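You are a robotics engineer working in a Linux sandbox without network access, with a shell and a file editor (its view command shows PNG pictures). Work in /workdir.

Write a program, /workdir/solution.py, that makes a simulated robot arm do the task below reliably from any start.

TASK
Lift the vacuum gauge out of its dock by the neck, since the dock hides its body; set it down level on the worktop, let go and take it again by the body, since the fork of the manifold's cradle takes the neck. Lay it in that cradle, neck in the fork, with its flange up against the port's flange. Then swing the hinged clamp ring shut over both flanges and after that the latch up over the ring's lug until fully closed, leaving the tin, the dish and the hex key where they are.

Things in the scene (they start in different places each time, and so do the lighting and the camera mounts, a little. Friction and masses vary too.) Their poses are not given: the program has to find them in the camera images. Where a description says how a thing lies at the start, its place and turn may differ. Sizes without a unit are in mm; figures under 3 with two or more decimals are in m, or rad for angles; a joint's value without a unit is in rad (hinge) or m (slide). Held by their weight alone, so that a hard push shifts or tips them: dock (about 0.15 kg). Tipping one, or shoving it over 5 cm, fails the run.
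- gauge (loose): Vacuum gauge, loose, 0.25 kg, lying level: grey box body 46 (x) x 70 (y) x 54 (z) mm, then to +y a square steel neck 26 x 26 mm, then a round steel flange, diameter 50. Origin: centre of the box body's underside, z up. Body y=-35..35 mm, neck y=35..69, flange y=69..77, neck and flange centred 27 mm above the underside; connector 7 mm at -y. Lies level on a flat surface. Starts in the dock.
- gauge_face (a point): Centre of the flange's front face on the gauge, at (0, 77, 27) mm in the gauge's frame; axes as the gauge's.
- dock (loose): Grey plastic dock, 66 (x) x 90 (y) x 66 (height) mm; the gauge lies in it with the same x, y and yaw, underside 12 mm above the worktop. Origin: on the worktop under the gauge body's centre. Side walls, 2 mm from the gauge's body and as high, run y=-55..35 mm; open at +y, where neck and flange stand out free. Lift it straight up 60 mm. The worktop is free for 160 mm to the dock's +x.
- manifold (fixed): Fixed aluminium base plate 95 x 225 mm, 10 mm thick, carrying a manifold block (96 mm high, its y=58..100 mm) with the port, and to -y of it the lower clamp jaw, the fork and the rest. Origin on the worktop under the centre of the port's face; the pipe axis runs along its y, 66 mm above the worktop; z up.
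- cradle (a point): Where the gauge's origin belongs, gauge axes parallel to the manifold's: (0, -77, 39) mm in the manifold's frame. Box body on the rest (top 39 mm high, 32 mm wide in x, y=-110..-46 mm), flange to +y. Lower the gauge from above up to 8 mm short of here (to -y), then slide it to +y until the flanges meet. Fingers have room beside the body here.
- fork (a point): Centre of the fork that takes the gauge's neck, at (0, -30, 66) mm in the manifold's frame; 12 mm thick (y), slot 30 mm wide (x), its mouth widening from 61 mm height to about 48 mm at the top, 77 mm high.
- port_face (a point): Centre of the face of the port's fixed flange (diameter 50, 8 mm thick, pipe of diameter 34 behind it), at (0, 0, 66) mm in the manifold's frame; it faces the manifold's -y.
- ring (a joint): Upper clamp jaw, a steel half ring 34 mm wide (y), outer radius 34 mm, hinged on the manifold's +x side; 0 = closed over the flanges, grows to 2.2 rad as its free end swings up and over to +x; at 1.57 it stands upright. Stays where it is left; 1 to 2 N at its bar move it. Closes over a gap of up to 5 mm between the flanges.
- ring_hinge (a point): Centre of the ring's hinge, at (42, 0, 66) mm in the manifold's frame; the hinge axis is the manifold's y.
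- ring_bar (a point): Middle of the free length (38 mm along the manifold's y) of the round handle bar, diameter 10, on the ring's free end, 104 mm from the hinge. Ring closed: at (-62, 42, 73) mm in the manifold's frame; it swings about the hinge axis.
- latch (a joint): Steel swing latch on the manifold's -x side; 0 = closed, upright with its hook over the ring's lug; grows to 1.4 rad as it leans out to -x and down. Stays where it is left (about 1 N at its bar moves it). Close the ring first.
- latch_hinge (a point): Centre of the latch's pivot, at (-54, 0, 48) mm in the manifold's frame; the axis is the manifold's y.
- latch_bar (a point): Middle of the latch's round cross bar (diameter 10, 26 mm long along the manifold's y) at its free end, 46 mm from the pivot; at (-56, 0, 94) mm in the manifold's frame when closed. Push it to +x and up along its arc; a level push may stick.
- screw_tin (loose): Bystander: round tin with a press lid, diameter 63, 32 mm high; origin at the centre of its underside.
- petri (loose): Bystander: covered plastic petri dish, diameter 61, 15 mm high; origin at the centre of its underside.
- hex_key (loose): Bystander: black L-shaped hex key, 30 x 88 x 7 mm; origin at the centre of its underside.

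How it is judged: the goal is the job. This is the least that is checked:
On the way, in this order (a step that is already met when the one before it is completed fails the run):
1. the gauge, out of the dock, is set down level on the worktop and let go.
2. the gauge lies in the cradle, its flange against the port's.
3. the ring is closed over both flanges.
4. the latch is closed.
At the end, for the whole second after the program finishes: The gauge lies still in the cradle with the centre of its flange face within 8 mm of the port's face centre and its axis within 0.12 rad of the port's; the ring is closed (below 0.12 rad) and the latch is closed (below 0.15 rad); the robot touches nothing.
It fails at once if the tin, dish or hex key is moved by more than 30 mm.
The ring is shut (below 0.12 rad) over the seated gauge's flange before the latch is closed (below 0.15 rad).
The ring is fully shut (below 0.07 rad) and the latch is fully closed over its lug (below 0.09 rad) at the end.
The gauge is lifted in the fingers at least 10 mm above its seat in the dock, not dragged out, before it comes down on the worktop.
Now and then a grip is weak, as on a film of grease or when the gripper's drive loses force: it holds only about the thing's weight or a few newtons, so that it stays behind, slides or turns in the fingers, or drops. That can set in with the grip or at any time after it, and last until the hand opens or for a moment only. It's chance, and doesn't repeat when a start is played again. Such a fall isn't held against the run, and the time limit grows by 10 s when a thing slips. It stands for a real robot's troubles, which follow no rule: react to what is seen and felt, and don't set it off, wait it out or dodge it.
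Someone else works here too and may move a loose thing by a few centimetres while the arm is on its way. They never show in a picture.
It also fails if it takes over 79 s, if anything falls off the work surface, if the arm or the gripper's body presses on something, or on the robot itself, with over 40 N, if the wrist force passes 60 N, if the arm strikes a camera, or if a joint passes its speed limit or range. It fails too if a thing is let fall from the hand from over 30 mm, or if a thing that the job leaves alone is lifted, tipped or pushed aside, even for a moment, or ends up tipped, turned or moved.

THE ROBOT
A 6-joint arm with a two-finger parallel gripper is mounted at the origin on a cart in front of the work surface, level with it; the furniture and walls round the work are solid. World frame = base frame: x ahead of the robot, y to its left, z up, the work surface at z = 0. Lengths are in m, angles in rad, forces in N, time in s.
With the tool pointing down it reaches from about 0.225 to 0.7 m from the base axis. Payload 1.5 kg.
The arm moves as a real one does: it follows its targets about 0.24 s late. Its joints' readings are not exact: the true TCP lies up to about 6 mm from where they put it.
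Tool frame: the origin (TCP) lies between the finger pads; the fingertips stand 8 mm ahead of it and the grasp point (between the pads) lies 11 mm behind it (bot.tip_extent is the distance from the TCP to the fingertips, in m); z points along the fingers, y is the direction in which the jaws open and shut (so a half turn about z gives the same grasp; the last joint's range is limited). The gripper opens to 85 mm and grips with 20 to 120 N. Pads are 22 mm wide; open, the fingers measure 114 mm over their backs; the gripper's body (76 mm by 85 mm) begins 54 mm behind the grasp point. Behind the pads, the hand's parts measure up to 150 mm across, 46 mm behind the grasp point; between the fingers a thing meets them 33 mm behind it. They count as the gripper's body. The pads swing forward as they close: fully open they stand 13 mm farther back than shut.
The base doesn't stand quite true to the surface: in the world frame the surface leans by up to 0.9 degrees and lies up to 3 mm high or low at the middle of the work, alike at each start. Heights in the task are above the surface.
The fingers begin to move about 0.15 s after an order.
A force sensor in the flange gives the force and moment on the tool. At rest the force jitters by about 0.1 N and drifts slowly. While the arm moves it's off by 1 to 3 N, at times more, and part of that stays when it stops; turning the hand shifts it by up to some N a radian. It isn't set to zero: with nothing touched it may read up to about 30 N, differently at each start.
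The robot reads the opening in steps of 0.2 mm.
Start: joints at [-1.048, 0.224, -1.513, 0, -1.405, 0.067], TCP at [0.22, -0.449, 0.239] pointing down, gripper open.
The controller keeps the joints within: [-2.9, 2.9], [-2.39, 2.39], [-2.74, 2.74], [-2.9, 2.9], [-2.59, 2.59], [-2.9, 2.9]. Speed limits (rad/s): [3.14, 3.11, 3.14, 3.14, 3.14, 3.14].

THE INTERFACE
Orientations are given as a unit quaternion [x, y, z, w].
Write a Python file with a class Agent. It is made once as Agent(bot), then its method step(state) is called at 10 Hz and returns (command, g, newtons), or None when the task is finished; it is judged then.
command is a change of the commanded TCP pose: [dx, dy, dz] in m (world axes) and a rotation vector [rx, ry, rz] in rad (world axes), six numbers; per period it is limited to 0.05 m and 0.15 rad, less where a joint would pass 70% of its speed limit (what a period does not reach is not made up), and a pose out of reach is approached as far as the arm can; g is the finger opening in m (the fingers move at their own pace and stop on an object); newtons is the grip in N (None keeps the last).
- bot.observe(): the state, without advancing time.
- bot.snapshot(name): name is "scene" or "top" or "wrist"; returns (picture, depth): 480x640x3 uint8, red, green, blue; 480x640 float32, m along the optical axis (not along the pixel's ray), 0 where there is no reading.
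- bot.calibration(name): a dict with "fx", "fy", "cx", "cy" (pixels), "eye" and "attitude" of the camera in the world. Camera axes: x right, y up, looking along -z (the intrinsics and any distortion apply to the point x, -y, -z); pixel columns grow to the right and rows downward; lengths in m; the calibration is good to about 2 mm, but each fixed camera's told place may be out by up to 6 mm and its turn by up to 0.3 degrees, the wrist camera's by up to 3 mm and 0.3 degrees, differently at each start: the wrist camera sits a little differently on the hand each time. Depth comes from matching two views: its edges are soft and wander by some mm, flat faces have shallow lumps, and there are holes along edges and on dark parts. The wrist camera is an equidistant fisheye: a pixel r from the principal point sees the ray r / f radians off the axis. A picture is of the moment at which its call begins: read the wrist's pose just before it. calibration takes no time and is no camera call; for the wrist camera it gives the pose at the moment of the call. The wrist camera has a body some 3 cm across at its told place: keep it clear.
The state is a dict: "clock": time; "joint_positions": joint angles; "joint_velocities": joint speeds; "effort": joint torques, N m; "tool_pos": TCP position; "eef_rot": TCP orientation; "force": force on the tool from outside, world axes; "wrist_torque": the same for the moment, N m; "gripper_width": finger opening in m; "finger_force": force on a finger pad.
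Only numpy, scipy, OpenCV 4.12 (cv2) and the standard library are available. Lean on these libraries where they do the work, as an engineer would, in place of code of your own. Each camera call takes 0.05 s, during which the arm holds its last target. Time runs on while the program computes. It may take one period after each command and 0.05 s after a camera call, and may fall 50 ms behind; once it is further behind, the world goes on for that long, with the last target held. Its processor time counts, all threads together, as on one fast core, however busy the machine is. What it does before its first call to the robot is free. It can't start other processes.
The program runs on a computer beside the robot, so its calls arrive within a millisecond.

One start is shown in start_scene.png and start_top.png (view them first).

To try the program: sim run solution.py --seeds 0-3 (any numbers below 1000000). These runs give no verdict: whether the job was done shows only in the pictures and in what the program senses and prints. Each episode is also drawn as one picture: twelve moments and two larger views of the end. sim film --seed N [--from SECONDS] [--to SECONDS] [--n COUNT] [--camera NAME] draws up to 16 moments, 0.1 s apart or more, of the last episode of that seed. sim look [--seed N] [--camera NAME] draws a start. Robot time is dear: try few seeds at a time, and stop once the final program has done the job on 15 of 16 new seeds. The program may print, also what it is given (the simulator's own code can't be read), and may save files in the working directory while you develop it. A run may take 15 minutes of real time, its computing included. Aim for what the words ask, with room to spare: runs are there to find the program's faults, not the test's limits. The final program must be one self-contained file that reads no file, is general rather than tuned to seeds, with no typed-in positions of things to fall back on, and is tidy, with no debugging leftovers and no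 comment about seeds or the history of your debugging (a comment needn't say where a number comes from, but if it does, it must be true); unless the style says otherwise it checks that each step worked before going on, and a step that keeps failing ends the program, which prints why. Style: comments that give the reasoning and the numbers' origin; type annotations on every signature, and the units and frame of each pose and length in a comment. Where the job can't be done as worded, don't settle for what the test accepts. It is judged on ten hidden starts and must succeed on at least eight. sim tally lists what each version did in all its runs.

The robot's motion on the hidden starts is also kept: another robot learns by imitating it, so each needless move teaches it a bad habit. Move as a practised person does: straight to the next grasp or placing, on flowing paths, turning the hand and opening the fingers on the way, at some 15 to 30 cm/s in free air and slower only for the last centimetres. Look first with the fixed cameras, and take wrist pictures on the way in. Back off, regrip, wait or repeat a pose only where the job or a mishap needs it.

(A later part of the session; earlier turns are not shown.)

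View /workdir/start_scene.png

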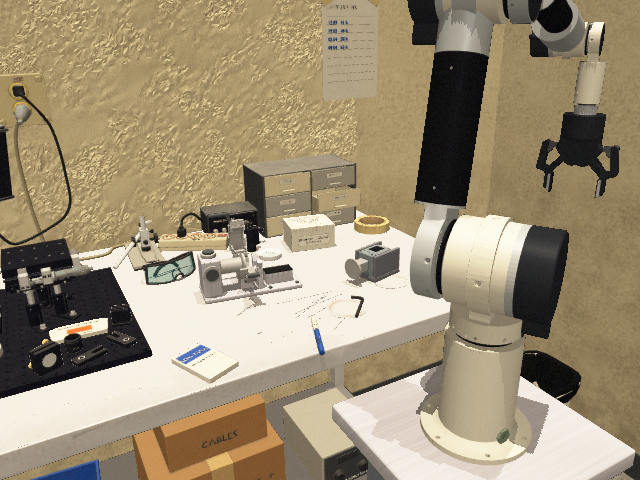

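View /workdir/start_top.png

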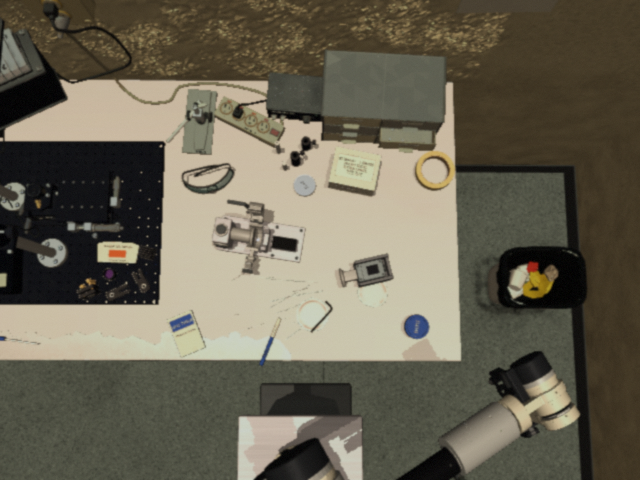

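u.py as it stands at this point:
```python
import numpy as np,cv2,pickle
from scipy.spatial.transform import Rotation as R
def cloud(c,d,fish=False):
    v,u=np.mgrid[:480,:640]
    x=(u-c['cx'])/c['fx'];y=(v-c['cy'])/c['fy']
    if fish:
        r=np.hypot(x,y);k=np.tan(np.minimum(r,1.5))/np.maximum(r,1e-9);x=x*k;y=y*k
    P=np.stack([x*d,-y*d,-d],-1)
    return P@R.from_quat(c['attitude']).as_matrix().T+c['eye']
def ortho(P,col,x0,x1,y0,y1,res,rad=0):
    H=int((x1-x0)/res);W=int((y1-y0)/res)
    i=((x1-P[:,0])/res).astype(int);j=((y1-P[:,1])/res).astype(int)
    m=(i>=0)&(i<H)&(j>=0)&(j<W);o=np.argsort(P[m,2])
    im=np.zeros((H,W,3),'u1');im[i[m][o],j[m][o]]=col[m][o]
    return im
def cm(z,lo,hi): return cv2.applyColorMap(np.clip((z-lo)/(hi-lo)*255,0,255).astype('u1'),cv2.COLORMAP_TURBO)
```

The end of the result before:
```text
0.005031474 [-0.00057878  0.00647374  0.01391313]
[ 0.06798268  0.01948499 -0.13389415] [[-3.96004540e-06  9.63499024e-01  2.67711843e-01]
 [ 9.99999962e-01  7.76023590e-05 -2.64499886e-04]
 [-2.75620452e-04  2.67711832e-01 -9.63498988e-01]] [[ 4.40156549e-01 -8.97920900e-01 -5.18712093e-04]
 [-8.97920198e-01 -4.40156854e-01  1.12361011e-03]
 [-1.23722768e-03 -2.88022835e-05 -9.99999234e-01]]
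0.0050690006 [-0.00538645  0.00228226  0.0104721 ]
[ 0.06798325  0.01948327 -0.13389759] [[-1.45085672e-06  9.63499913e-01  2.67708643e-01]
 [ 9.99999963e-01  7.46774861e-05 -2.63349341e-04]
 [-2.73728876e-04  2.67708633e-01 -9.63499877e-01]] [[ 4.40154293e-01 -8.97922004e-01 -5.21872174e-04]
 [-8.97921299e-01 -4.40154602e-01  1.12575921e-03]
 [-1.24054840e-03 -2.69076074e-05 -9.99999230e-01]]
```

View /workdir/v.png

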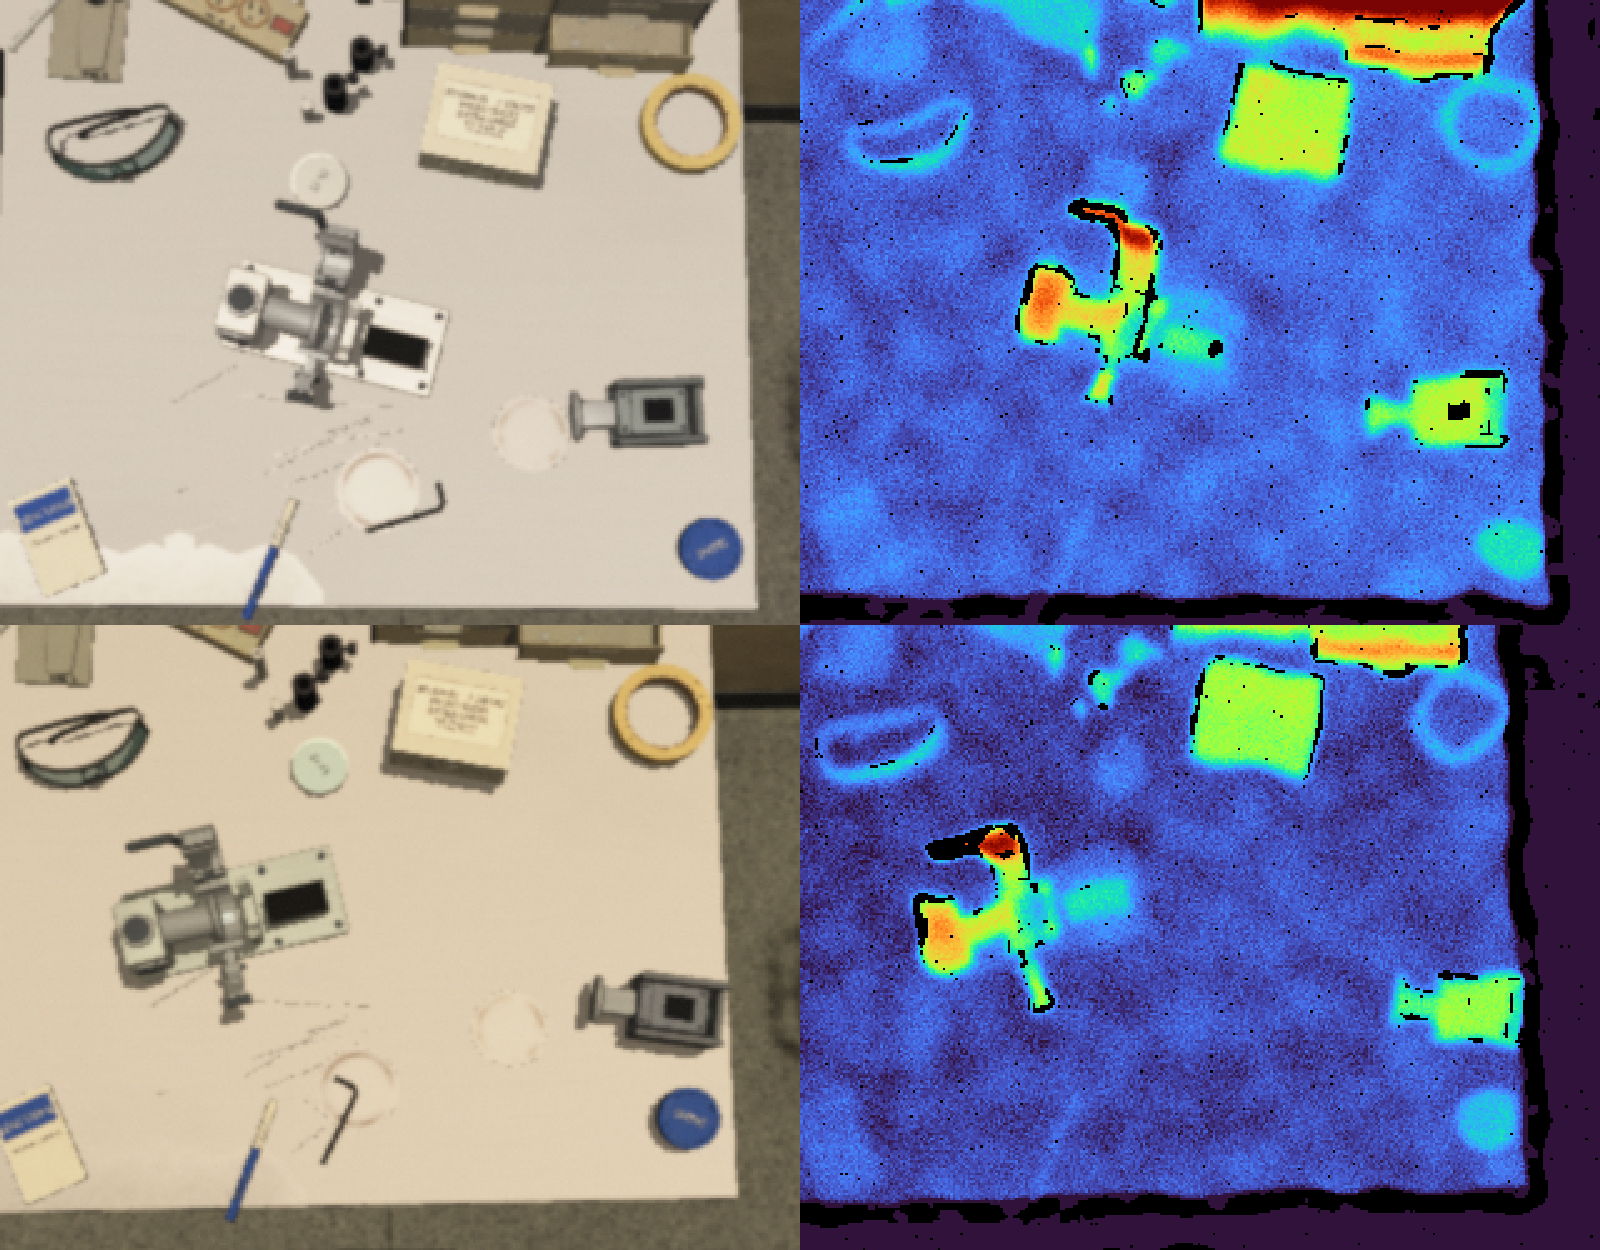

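```bash
cd /workdir; python3 -c "
from u import *
o=pickle.load(open(f'd/g0.pkl','rb'))
c,im,d=o['top'];P=cloud(c,d)
for u,v in ((300,258),(432,291)): print(P[v,u])
"
cat > survey.py <<'E'
import numpy as np, pickle
from scipy.spatial.transform import Rotation as R
def down(yaw): return R.from_euler('z',yaw)*R.from_euler('x',np.pi)
class Agent:
    def __init__(s,bot):
        s.bot=bot; s.g=s.run(); s.log=[]; s.shots=[]; s.w=0.085
    def step(s,st):
        s.st=st
        try: c=next(s.g)
        except StopIteration:
            pickle.dump((s.log,s.shots),open('d/survey.pkl','wb')); return None
        s.log.append((st,s.p.copy(),s.r.as_quat(),s.w))
        return c,s.w,40
    def shot(s,tag):
        st=s.bot.observe(); c=s.bot.calibration('wrist'); s.shots.append((tag,st,c)+tuple(s.bot.snapshot('wrist')))
    def go(s,p,r,T,mid=False):
        p0,r0=s.p.copy(),s.r; rv=(r*r0.inv()).as_rotvec(); n=int(T*10)
        for i in range(1,n+1):
            t=i/n;a=t**3*(10-15*t+6*t*t)
            pn=p0+a*(np.array(p)-p0);rn=R.from_rotvec(a*rv)*r0
            c=np.r_[pn-s.p,(rn*s.r.inv()).as_rotvec()];s.p,s.r=pn,rn
            if mid and i in (n//2+2,n-2): s.shot('mv')
            yield c
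        for i in range(8): yield np.zeros(6)
        s.shot('still')
    def run(s):
        s.p=s.st['tool_pos'].copy(); s.r=R.from_quat(s.st['eef_rot'])
        h=-np.pi/2
        yield from s.go([.385,-.27,.17],down(h),1.5,True)
        yield from s.go([.385,-.26,.10],down(h),1)
        yield from s.go([.46,-.06,.22],down(h-.25),1.5,True)
        s.w=0.0
        yield from s.go([.46,.03,.20],down(h-.25),1.5)
        s.w=0.04
        yield from s.go([.44,-.05,.13],down(h-.25),1.5)
        s.w=0.085
        yield from s.go([.44,-.05,.22],down(h-.25),1.)
        yield from s.go([.42,.05,.22],down(-np.pi-.25),2)
        yield from s.go([.48,.05,.22],down(-.25),3)
        yield from s.go([.47,.08,.22],down(-h-.25),2)
E
sim run survey.py --seeds 0
python3 -c "
from u import *
L,S=pickle.load(open('d/survey.pkl','rb'))
ims=[s[3][...,::-1] for s in S if s[0]=='still']
cv2.imwrite('v.png',np.vstack([np.hstack(ims[i:i+3]) for i in (0,3,6)]))
for st,p,q,w in L[:100]: print(round(st['clock'],2),np.round(p*1e3,1),np.round((st['tool_pos']-p)*1e3,1),np.round(st['force'],1),w,st['gripper_width'])
"
```

View /workdir/v.png

```text
[0.58273731 0.0240882  0.05617042]
[ 0.49853677 -0.30705517  0.07248417]
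seed 0: ran (24.15 s)
  peaks (forces smoothed over 0.04 s; joint_speed as a share of its limit): {'wrist_N': 1.31, 'joint_speed': 0.49}
seed 0 drawn, picture: /workdir/pics/film_3_0.png
1 run
0.0 [ 220.4 -448.3  238.5] [-0.4 -0.5  0.2] [  3.5   6.6 -11. ] 0.085 0.08544
0.1 [ 223.1 -445.3  237.4] [-3.2 -3.4  1.3] [  3.5   6.4 -10.9] 0.085 0.08544
0.2 [ 229.5 -438.4  234.7] [ -9.6 -10.4   4. ] [  3.2   6.5 -11.3] 0.085 0.08496000000000001
0.3 [ 240.1 -426.9  230.3] [-19.6 -21.5   8.4] [  2.8   6.1 -10.8] 0.085 0.08496000000000001
0.4 [ 254.6 -411.2  224.3] [-30.6 -34.7  13.8] [  2.8   6.  -10.2] 0.085 0.08496000000000001
0.5 [ 272.4 -392.   216.9] [-42.  -46.9  18.4] [  3.2   6.1 -10.7] 0.085 0.08496000000000001
0.6 [ 292.2 -370.5  208.6] [-52.  -58.1  22.7] [  2.9   5.7 -10.9] 0.085 0.08496000000000001
0.7 [ 312.8 -348.2  200.1] [-59.1 -66.4  25.9] [  2.9   5.9 -10.9] 0.085 0.08496000000000001
0.8 [ 332.6 -326.7  191.8] [-62.4 -70.6  27.5] [  3.8   6.2 -11.4] 0.085 0.08496000000000001
0.95 [ 350.4 -307.5  184.4] [-54.1 -61.7  24.1] [  4.8   5.1 -11.7] 0.085 0.08496000000000001
1.05 [ 364.9 -291.8  178.4] [-52.7 -60.4  23.8] [  5.5   5.7 -10.9] 0.085 0.08496000000000001
1.15 [ 375.4 -280.4  174. ] [-46.5 -53.8  21.5] [  6.7   5.6 -11.4] 0.085 0.08496000000000001
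1.25 [ 381.8 -273.4  171.3] [-36.4 -43.1  19.2] [  6.3   5.5 -11.2] 0.085 0.08496000000000001
1.4 [ 384.6 -270.5  170.2] [-19.5 -24.7  13.8] [  7.3   6.7 -11.8] 0.085 0.08496000000000001
1.5 [ 385. -270.  170.] [-11.7 -15.7  10.3] [  7.4   6.  -11.4] 0.085 0.08496000000000001
1.6 [ 385. -270.  170.] [-5.7 -8.9  7.7] [  7.5   6.  -11.4] 0.085 0.08496000000000001
1.7 [ 385. -270.  170.] [-2.2 -4.7  5.5] [  7.4   4.9 -11.3] 0.085 0.08496000000000001
1.8 [ 385. -270.  170.] [-0.9 -2.3  3.3] [  7.5   5.  -11.4] 0.085 0.08496000000000001
1.9 [ 385. -270.  170.] [-0.3 -1.1  1.9] [  7.8   5.  -11.3] 0.085 0.08496000000000001
2.0 [ 385. -270.  170.] [-0.  -0.6  1.3] [  7.7   4.8 -11.1] 0.085 0.08496000000000001
2.1 [ 385. -270.  170.] [ 0.1 -0.3  1. ] [  7.6   4.9 -11.4] 0.085 0.08496000000000001
2.2 [ 385. -270.  170.] [ 0.1 -0.2  0.8] [  7.3   5.1 -11.6] 0.085 0.08496000000000001
2.3 [ 385. -270.  170.] [ 0.1 -0.3  0.7] [  7.2   5.2 -11.5] 0.085 0.08496000000000001
2.4 [ 385.  -269.9  169.4] [ 0.1 -0.4  1.2] [  7.4   5.3 -11.5] 0.085 0.08496000000000001
2.55 [ 385.  -269.4  165.9] [ 0.1 -0.8  4.6] [  7.4   4.9 -11.7] 0.085 0.08496000000000001
2.65 [ 385.  -268.4  158.6] [ 0.2 -1.8 11.8] [  7.8   5.  -11.5] 0.085 0.08496000000000001
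2.75 [ 385.  -266.8  147.8] [ 0.3 -3.2 21.3] [  7.3   5.1 -11.4] 0.085 0.08496000000000001
2.85 [ 385. -265.  135.] [ 0.4 -4.6 30.4] [  7.4   4.2 -10.6] 0.085 0.08496000000000001
2.95 [ 385.  -263.2  122.2] [ 0.4 -5.5 36.4] [  7.9   5.  -10.3] 0.085 0.08496000000000001
3.05 [ 385.  -261.6  111.4] [ 0.3 -5.6 37.7] [  7.9   4.3 -10.5] 0.085 0.08496000000000001
3.15 [ 385.  -260.6  104.1] [ 0.3 -5.  33.7] [  7.7   4.7 -11.6] 0.085 0.08496000000000001
3.25 [ 385.  -260.1  100.6] [ 0.1 -3.8 25.6] [  7.7   4.6 -10.7] 0.085 0.08496000000000001
3.35 [ 385. -260.  100.] [ 0.  -2.4 16.2] [  7.2   4.1 -10.9] 0.085 0.08496000000000001
3.45 [ 385. -260.  100.] [-0.1 -1.5  8.9] [  7.1   4.9 -10.9] 0.085 0.08496000000000001
3.55 [ 385. -260.  100.] [-0.1 -0.9  4.5] [  7.5   4.8 -11.5] 0.085 0.08496000000000001
3.65 [ 385. -260.  100.] [ 0.1 -0.7  2.5] [  7.3   4.9 -11.5] 0.085 0.08496000000000001
3.75 [ 385. -260.  100.] [ 0.2 -0.6  1.6] [  7.5   5.  -11.7] 0.085 0.08496000000000001
3.85 [ 385. -260.  100.] [ 0.2 -0.5  1.1] [  7.4   4.8 -11.2] 0.085 0.08496000000000001
3.95 [ 385. -260.  100.] [ 0.1 -0.5  0.9] [  7.4   4.9 -11.3] 0.085 0.08496000000000001
4.05 [ 385. -260.  100.] [ 0.1 -0.4  0.8] [  7.3   4.8 -11.3] 0.085 0.08496000000000001
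4.15 [ 385. -260.  100.] [ 0.1 -0.4  0.7] [  7.1   5.2 -11. ] 0.085 0.08496000000000001
4.25 [ 385.2 -259.5  100.3] [-0.1 -0.9  0.3] [  7.4   5.  -11.1] 0.085 0.08496000000000001
4.4 [ 386.4 -256.2  102.3] [-1.4 -4.2 -1.7] [  7.2   5.  -11. ] 0.085 0.08496000000000001
4.5 [ 389.3 -248.4  107. ] [ -4.2 -11.8  -6.4] [  7.6   4.8 -11.1] 0.085 0.08496000000000001
4.6 [ 394.1 -235.6  114.6] [ -8.3 -23.3 -14.1] [  7.5   4.8 -11.1] 0.085 0.08496000000000001
4.7 [ 400.7 -218.   125.2] [-13.  -37.5 -24.3] [  7.4   3.9 -11.4] 0.085 0.08496000000000001
4.8 [ 408.8 -196.5  138.1] [-18.8 -51.3 -32.7] [  7.    4.1 -12.1] 0.085 0.08496000000000001
4.9 [ 417.8 -172.5  152.5] [-23.2 -63.7 -39.6] [  8.    3.6 -11.2] 0.085 0.08496000000000001
5.0 [ 427.2 -147.5  167.5] [-27.4 -72.3 -46. ] [  8.4   3.4 -11.4] 0.085 0.08496000000000001
5.1 [ 436.2 -123.5  181.9] [-31.  -76.  -50.7] [  6.5   4.3 -12.9] 0.085 0.08496000000000001
5.25 [ 444.3 -102.   194.8] [-26.7 -66.7 -44.6] [  8.2   2.1 -10.8] 0.085 0.08496000000000001
5.35 [450.9 -84.4 205.4] [-26.2 -65.3 -43.8] [  8.6   3.8 -10.4] 0.085 0.08496000000000001
5.45 [455.7 -71.6 213. ] [-23.3 -58.  -39.4] [  8.2   3.7 -11. ] 0.085 0.08496000000000001
5.55 [458.6 -63.8 217.7] [-18.6 -46.2 -32.1] [ 8.9  4.3 -9.8] 0.085 0.08496000000000001
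5.7 [459.8 -60.5 219.7] [-10.9 -25.8 -19.8] [  9.1   3.4 -10.9] 0.085 0.08496000000000001
5.8 [460. -60. 220.] [ -7.7 -15.9 -13.9] [  9.4   3.5 -11.3] 0.085 0.08496000000000001
5.9 [460. -60. 220.] [-4.9 -8.5 -8.7] [  9.1   2.4 -10.8] 0.085 0.08496000000000001
6.0 [460. -60. 220.] [-2.5 -4.3 -4.4] [ 10.    3.8 -10.8] 0.085 0.08496000000000001
6.1 [460. -60. 220.] [-1.2 -2.3 -2.2] [  9.3   3.9 -11.4] 0.085 0.08496000000000001
6.2 [460. -60. 220.] [-0.7 -1.3 -1.1] [  9.4   3.2 -11.3] 0.085 0.08496000000000001
6.3 [460. -60. 220.] [-0.4 -0.9 -0.5] [  9.1   3.  -11.6] 0.085 0.08496000000000001
6.4 [460. -60. 220.] [-0.2 -0.7 -0.2] [  9.3   3.  -11.7] 0.085 0.08496000000000001
6.5 [460. -60. 220.] [-0.1 -0.6  0. ] [  9.4   3.3 -11.5] 0.085 0.08496000000000001
6.6 [460. -60. 220.] [-0.  -0.5  0.2] [  9.3   3.  -11.4] 0.085 0.08496000000000001
6.7 [460.  -59.8 219.9] [ 0.1 -0.7  0.7] [  9.4   3.3 -11.4] 0.0 0.08496000000000001
6.85 [460.  -58.3 219.6] [ 0.1 -2.2  1.1] [  9.5   3.2 -11.3] 0.0 0.08496000000000001
6.95 [460.  -54.8 218.8] [ 0.1 -5.5  1.9] [  9.1   3.4 -11.3] 0.0 0.07936
7.05 [460.  -49.  217.6] [  0.2 -10.7   3.2] [  9.2   2.8 -11.4] 0.0 0.06576
7.15 [460.  -41.1 215.8] [  0.4 -16.9   4.9] [  9.1   3.2 -11.1] 0.0 0.0512
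7.25 [460.  -31.4 213.7] [  0.8 -23.3   7.3] [  9.2   2.9 -12.1] 0.0 0.03568
7.35 [460.  -20.6 211.2] [  1.  -28.8   9.6] [  9.6   2.8 -10.4] 0.0 0.019680000000000003
7.45 [460.   -9.4 208.8] [  0.8 -32.7   9.5] [  9.3   3.1 -11.3] 0.0 0.0041600000000000005
7.55 [460.    1.4 206.3] [  0.4 -34.6   9.1] [  9.7   3.3 -11.3] 0.0 0.0
7.65 [460.   11.1 204.2] [  0.4 -34.2   8.7] [  8.9   2.5 -11.4] 0.0 0.0
7.75 [460.   19.  202.4] [  0.4 -31.6   8.2] [  8.8   3.2 -11.1] 0.0 0.0
7.85 [460.   24.8 201.2] [  0.4 -26.8   7.6] [  9.7   3.2 -11. ] 0.0 0.0
7.95 [460.   28.3 200.4] [  0.5 -20.8   6.9] [  8.9   3.3 -11. ] 0.0 0.0
8.05 [460.   29.8 200.1] [  0.5 -14.4   6.2] [  9.4   3.8 -11.5] 0.0 0.0
8.15 [460.  30. 200.] [ 0.4 -8.6  4.4] [  8.8   3.  -11.1] 0.0 0.0
8.25 [460.  30. 200.] [ 0.3 -4.6  2.5] [  9.2   2.6 -10.9] 0.0 0.0
8.35 [460.  30. 200.] [ 0.2 -2.3  1.5] [  8.8   2.5 -10.5] 0.0 0.0
8.45 [460.  30. 200.] [ 0.1 -1.2  1. ] [  9.    3.1 -10.7] 0.0 0.0
8.55 [460.  30. 200.] [ 0.1 -0.7  0.8] [  9.1   3.  -11.2] 0.0 0.0
8.65 [460.  30. 200.] [ 0.1 -0.5  0.7] [  9.3   2.6 -11.3] 0.0 0.0
8.75 [460.  30. 200.] [ 0.1 -0.3  0.6] [  9.2   2.9 -11.3] 0.0 0.0
8.85 [460.  30. 200.] [ 0.1 -0.3  0.6] [  9.3   3.  -11.3] 0.0 0.0
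8.95 [460.  30. 200.] [ 0.1 -0.2  0.6] [  9.    3.1 -11.1] 0.0 0.0
9.05 [459.9  29.8 199.8] [0.1 0.  0.8] [  9.2   2.7 -11.2] 0.04 0.0
9.2 [459.6  28.5 198.7] [0.5 1.4 1.9] [  9.2   2.9 -11.2] 0.04 0.0
9.3 [458.8  25.4 195.9] [1.2 4.5 4.5] [  9.3   2.8 -11. ] 0.04 0.005920000000000001
9.4 [457.6  20.3 191.5] [2.4 9.6 8.5] [  9.3   2.9 -10.9] 0.04 0.020800000000000003
9.5 [455.8  13.2 185.3] [ 3.7 16.4 13.2] [  9.1   3.4 -11.1] 0.04 0.035840000000000004
9.6 [453.7   4.6 177.8] [ 5.1 22.4 18. ] [  9.8   3.  -10.2] 0.04 0.04
9.7 [451.2  -5.  169.4] [ 6.4 26.6 22. ] [  9.5   3.4 -11.1] 0.04 0.04
9.8 [448.8 -15.  160.6] [ 7.3 29.5 25. ] [  9.4   3.7 -10.8] 0.04 0.04
9.9 [446.3 -24.6 152.2] [ 7.8 30.7 26.7] [  8.6   3.8 -11.3] 0.04 0.04
10.0 [444.2 -33.2 144.7] [ 7.9 30.1 27.1] [  9.2   4.  -11.7] 0.04 0.04
10.1 [442.4 -40.3 138.5] [ 7.5 27.6 25.6] [  9.9   3.4 -10.7] 0.04 0.04
10.2 [441.2 -45.4 134.1] [ 6.4 23.5 21.7] [  8.9   3.6 -11.8] 0.04 0.04
10.3 [440.4 -48.5 131.3] [ 4.9 18.2 16.8] [  9.5   2.8 -10.8] 0.04 0.04
```

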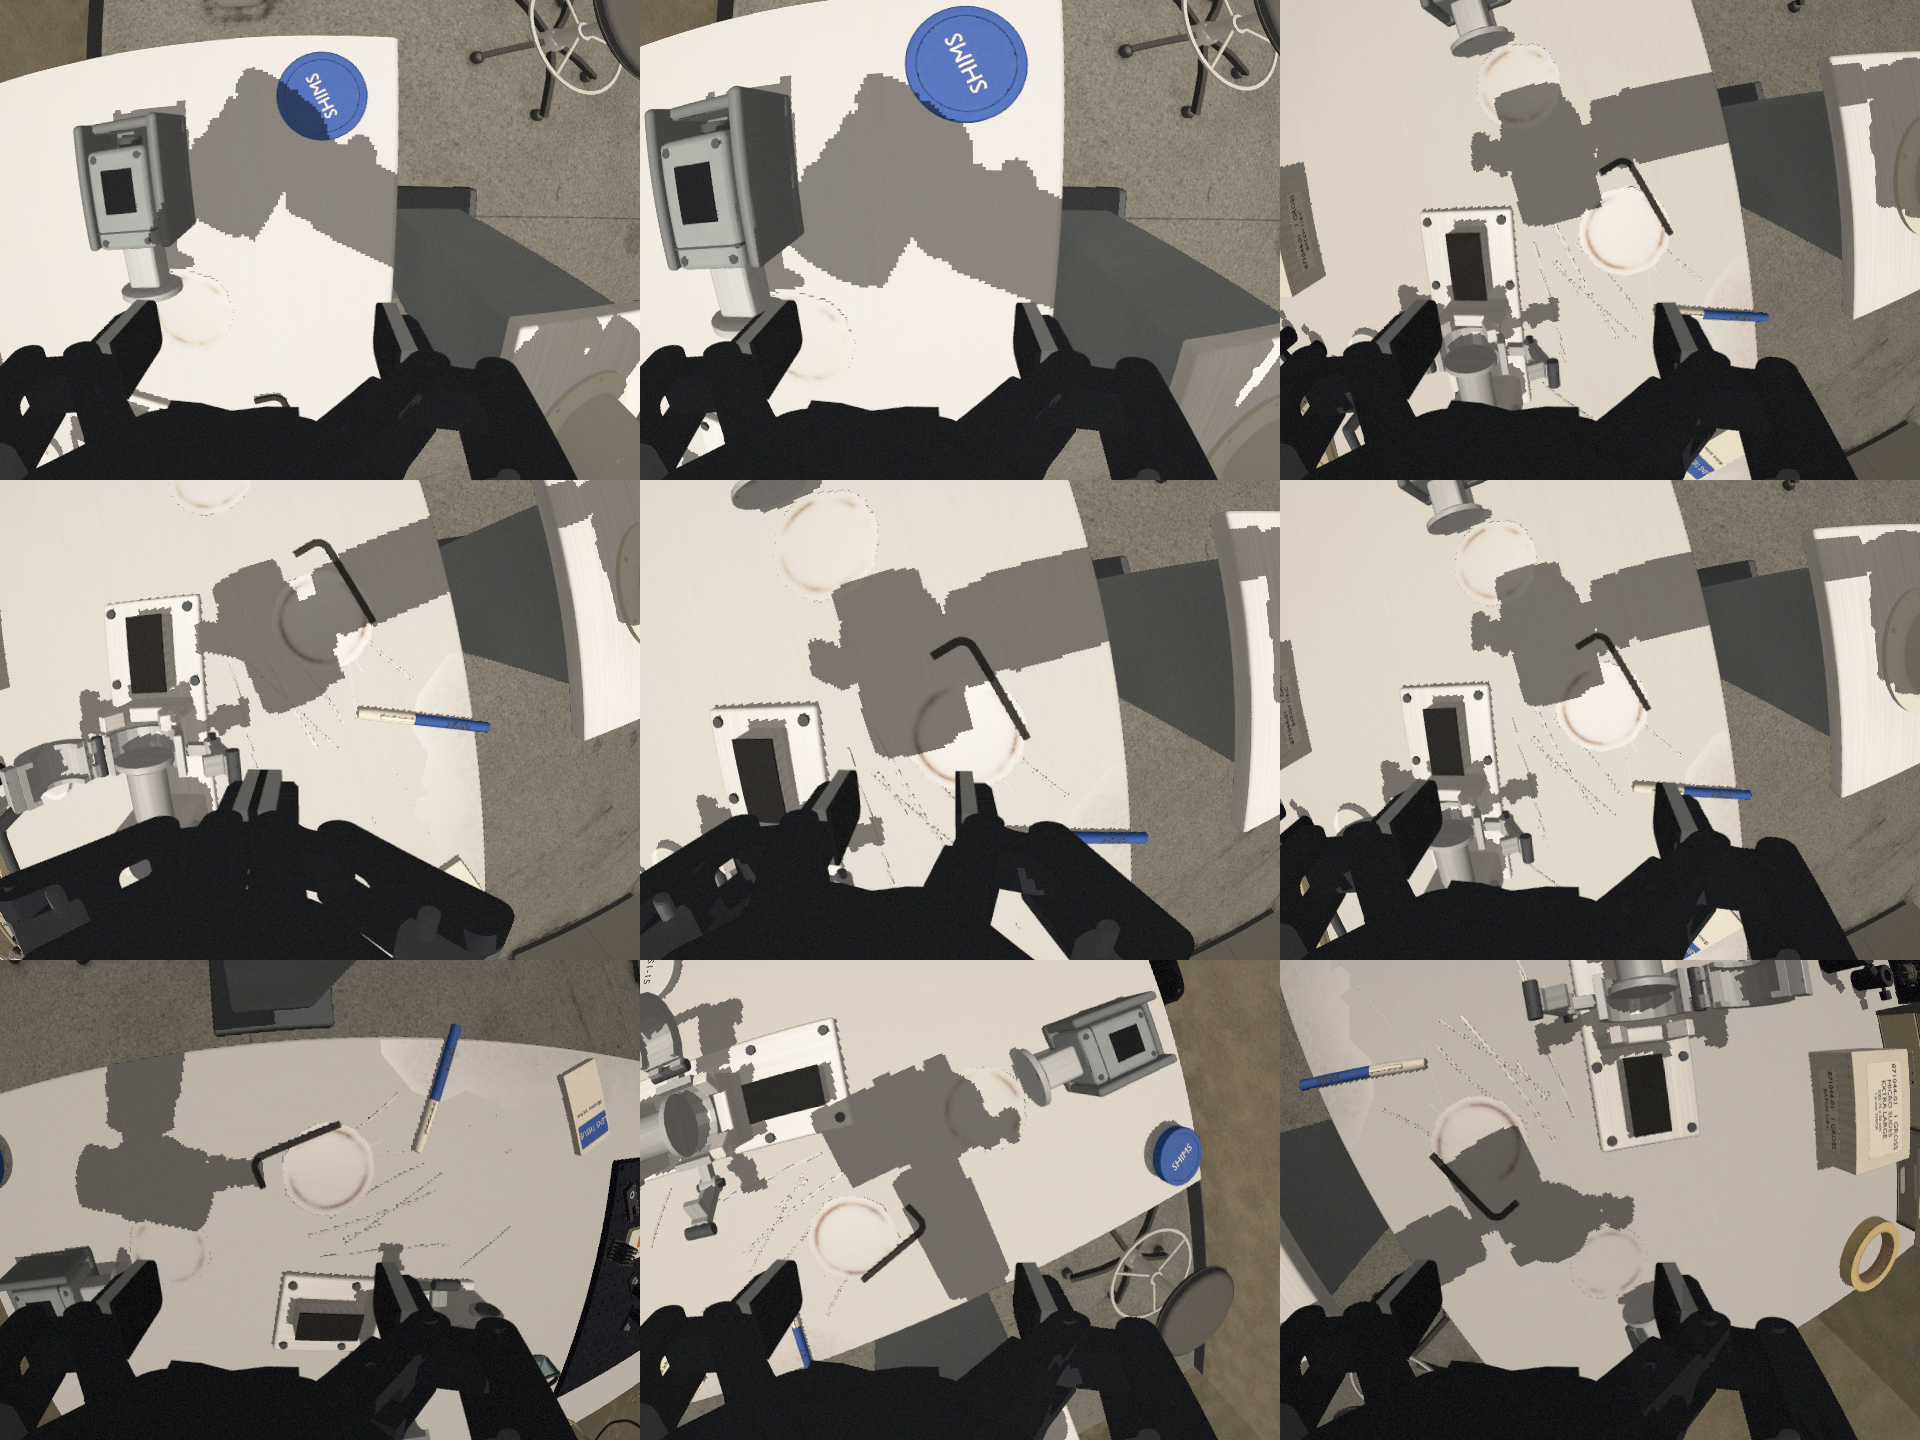

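```bash
cd /workdir; cp d/survey.pkl d/survey0.pkl; python3 - <<'E'
s=open('survey.py').read()
s=s[:s.index("        yield from s.go([.385,-.27")]+'''        yield from s.go([.49,-.26,.17],down(h),2,True)
        yield from s.go([.49,-.255,.10],down(h),1)
        yield from s.go([.49,-.17,.12],down(h),1)
        yield from s.go([.55,-.02,.21],down(h-.25),1.5,True)
        yield from s.go([.57,.07,.21],down(h-.25),1.5)
        yield from s.go([.58,.13,.20],down(h-.25),1.5)
        yield from s.go([.60,.0,.21],down(-np.pi-.25),2)
        yield from s.go([.54,.04,.21],down(-.25),3)
        yield from s.go([.55,-.02,.21],down(-h-.25),2)
'''
open('survey.py','w').write(s)
E
sim run survey.py --seeds 0
python3 -c "
from u import *
L,S=pickle.load(open('d/survey.pkl','rb'))
ims=[s[3][...,::-1] for s in S if s[0]=='still']
cv2.imwrite('v.png',np.vstack([np.hstack(ims[i:i+3]) for i in (0,3,6)]))
ims=[]
for s in S:
  if s[0]=='still':
    P=cloud(s[2],s[4],True);h=cm(P[...,2],-.01,.15);h[s[4]==0]=0;ims.append(h)
cv2.imwrite('v2.png',np.vstack([np.hstack(ims[i:i+3]) for i in (0,3,6)]))
"
```

View /workdir/v.png

View /workdir/v2.png

```text
seed 0: ran (24.65 s)
  peaks (forces smoothed over 0.04 s; joint_speed as a share of its limit): {'wrist_N': 1.11, 'joint_speed': 0.47}
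seed 0 drawn, picture: /workdir/pics/film_4_0.png
1 run
```

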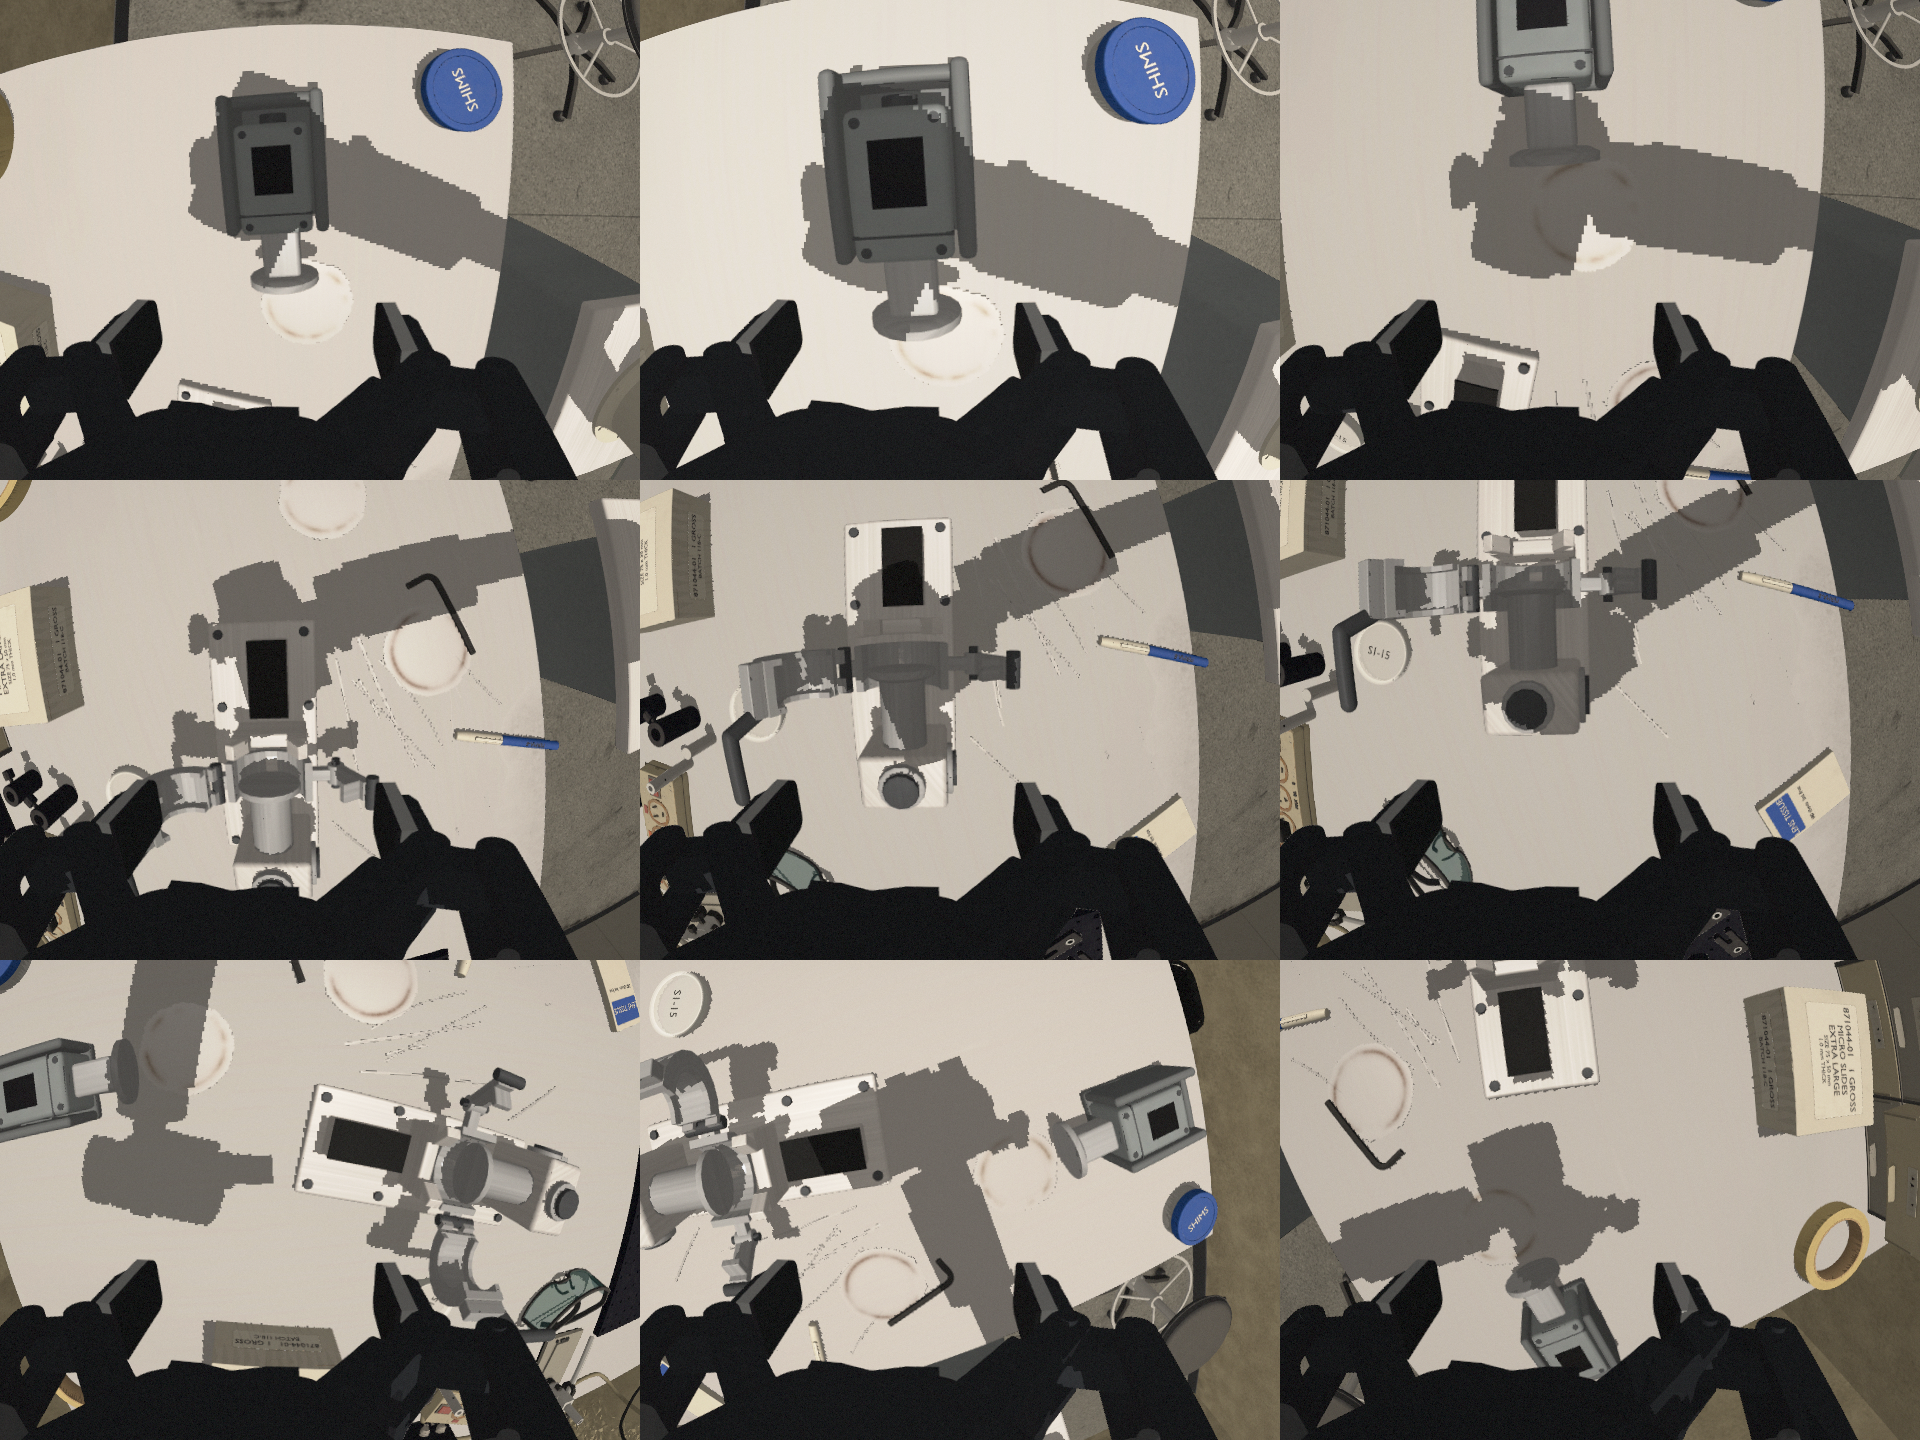

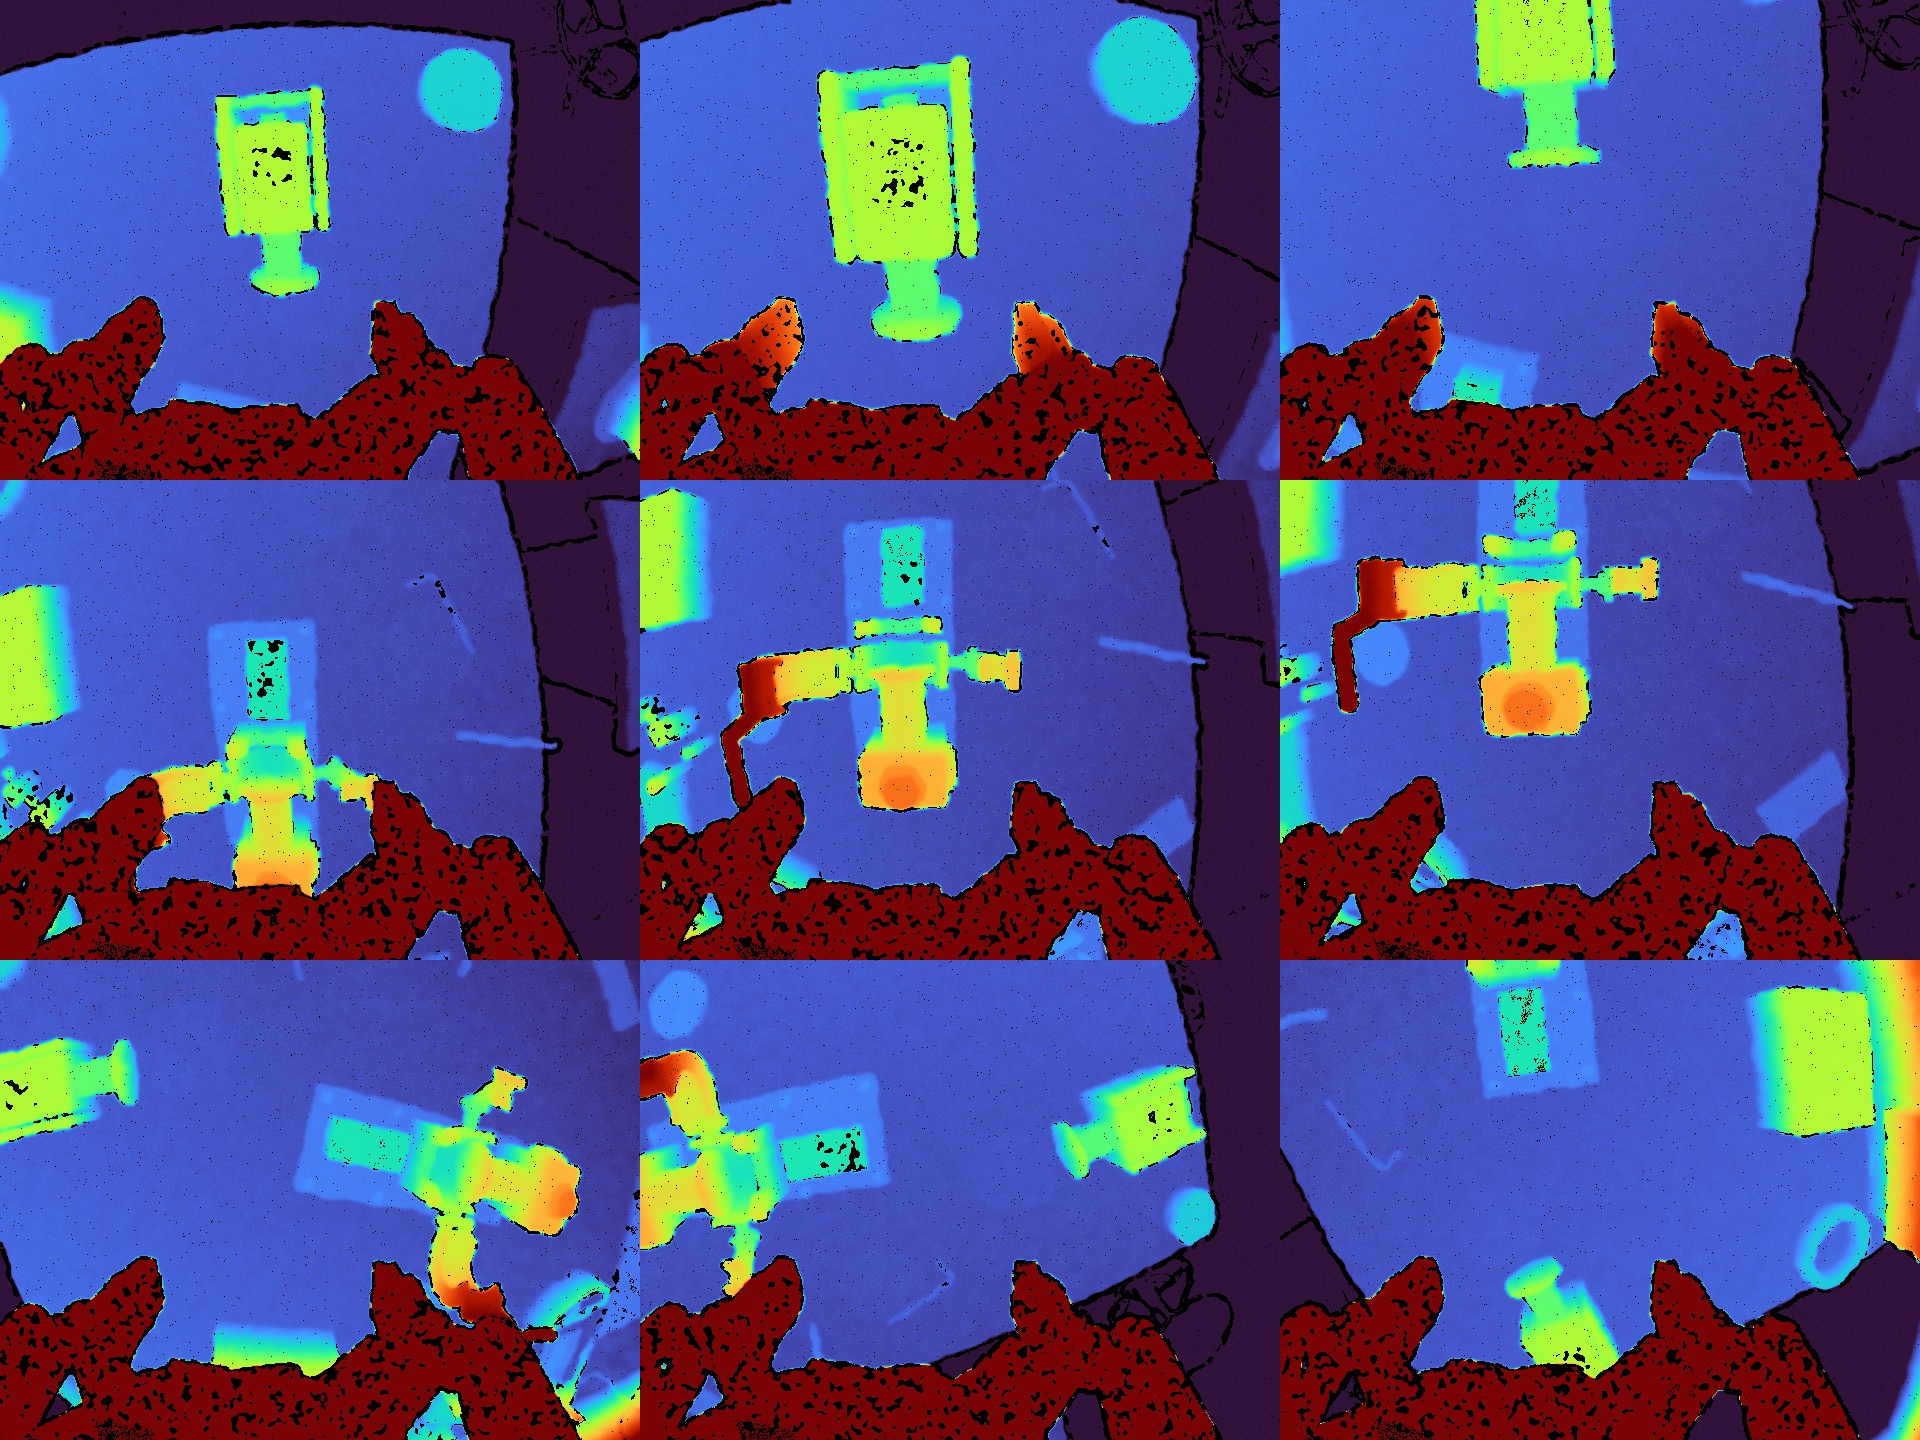

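```bash
cd /workdir; cat > an.py <<'E'
from u import *
L,S=pickle.load(open('d/survey.pkl','rb'))
def plane(P,d):
    Q=P[::4,::4].reshape(-1,3);Q=Q[(abs(Q[:,2])<.02)&(Q[:,0]>.33)&(Q[:,1]>-.36)]
    A=np.c_[Q[:,0]-.5,Q[:,1]+.1,np.ones(len(Q))];m=np.ones(len(Q),bool)
    for t in (.006,.003,.002,.002):
        k=np.linalg.lstsq(A[m],Q[m,2],rcond=None)[0];m=abs(A@k-Q[:,2])<t
    return k,np.std((A@k-Q[:,2])[m])
def rect(s,k,h,near):
    c,im,d=s[2:]
    D=cloud(c,np.ones_like(d),True)-c['eye'];e=c['eye']
    t=(h+k[0]*(e[0]-.5)+k[1]*(e[1]+.1)+k[2]-e[2])/(D[...,2]-k[0]*D[...,0]-k[1]*D[...,1])
    W=e+t[...,None]*D
    g=im.max(-1)
    n,lab,stt,cen=cv2.connectedComponentsWithStats((g<42).astype('u1'))
    for i in range(1,n):
        if 500<stt[i,4]<8000:
            Q=W[lab==i][:,:2]
            if np.linalg.norm(Q.mean(0)-near)<.04:
                r=cv2.minAreaRect((Q*1e3).astype('f4'));print('   rect',np.round(r[0],1),np.round(r[1],1),round(r[2],1),np.median(g[lab==i]))
if __name__=='__main__':
  for s in S:
    P=cloud(s[2],s[4],True);k,sd=plane(P,s[4]);print(s[0],np.round(s[1]['tool_pos'],3),np.round(k*1e3,1),round(sd*1e3,2))
    rect(s,k,.066,[.5,-.31]);rect(s,k,.039,[.535,-.04])
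E
python3 an.py
```

```text
mv [ 0.325 -0.379  0.218] [ 13.3 -12.7   5.7] 0.75
   rect [ 493.8 -307.9] [23.  29.6] 3.8 35.0
mv [ 0.453 -0.285  0.181] [ 15.1 -10.7   5. ] 0.72
   rect [ 495.1 -307.8] [23.7 29.7] 2.9 22.0
still [ 0.49  -0.26   0.171] [ 15.2 -10.3   4.7] 0.72
   rect [ 495.2 -307.8] [23.8 29.7] 3.1 21.0
still [ 0.49  -0.255  0.101] [15.2 -9.7  4.8] 0.68
   rect [ 494.5 -308. ] [23.9 29.8] 2.9 24.0
still [ 0.49  -0.17   0.121] [15.5 -8.3  4.8] 0.71
   rect [ 495.2 -300.2] [23.3 15.8] 0.5 37.0
mv [ 0.506 -0.125  0.146] [15.5 -7.5  4.5] 0.73
   rect [560.4 -42.4] [64.6 31.4] 76.5 39.0
mv [ 0.534 -0.057  0.19 ] [15.4 -6.4  4. ] 0.77
   rect [561.3 -41.7] [64.  31.3] 76.5 24.0
still [ 0.55  -0.02   0.211] [15.5 -5.9  3.6] 0.79
   rect [561.9 -41.6] [63.6 31.3] 76.8 22.0
still [0.57  0.07  0.211] [14.8 -4.5  2.9] 0.79
   rect [562.5 -41. ] [63.6 31.5] 77.3 25.0
still [0.58  0.13  0.201] [14.2 -3.5  2.3] 0.76
   rect [564.6 -30.4] [43.2 30.9] 76.9 36.0
still [ 0.581 -0.132  0.196] [ 13.7 -14.1   3.8] 0.79
   rect [ 497.9 -309.9] [23.5 29.9] 3.1 29.0
   rect [562.5 -44.9] [64.  31.2] 76.6 38.0
still [ 0.521 -0.092  0.196] [10.1 -1.9  4.2] 0.78
   rect [ 494.8 -308. ] [23.1 29.5] 2.3 31.0
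   rect [559.2 -42.3] [63.6 31.7] 76.6 25.0
still [ 0.531 -0.152  0.196] [ 6.5 -9.6  4.8] 0.77
   rect [559.8 -45.4] [63.5 31.4] 76.8 36.0
```

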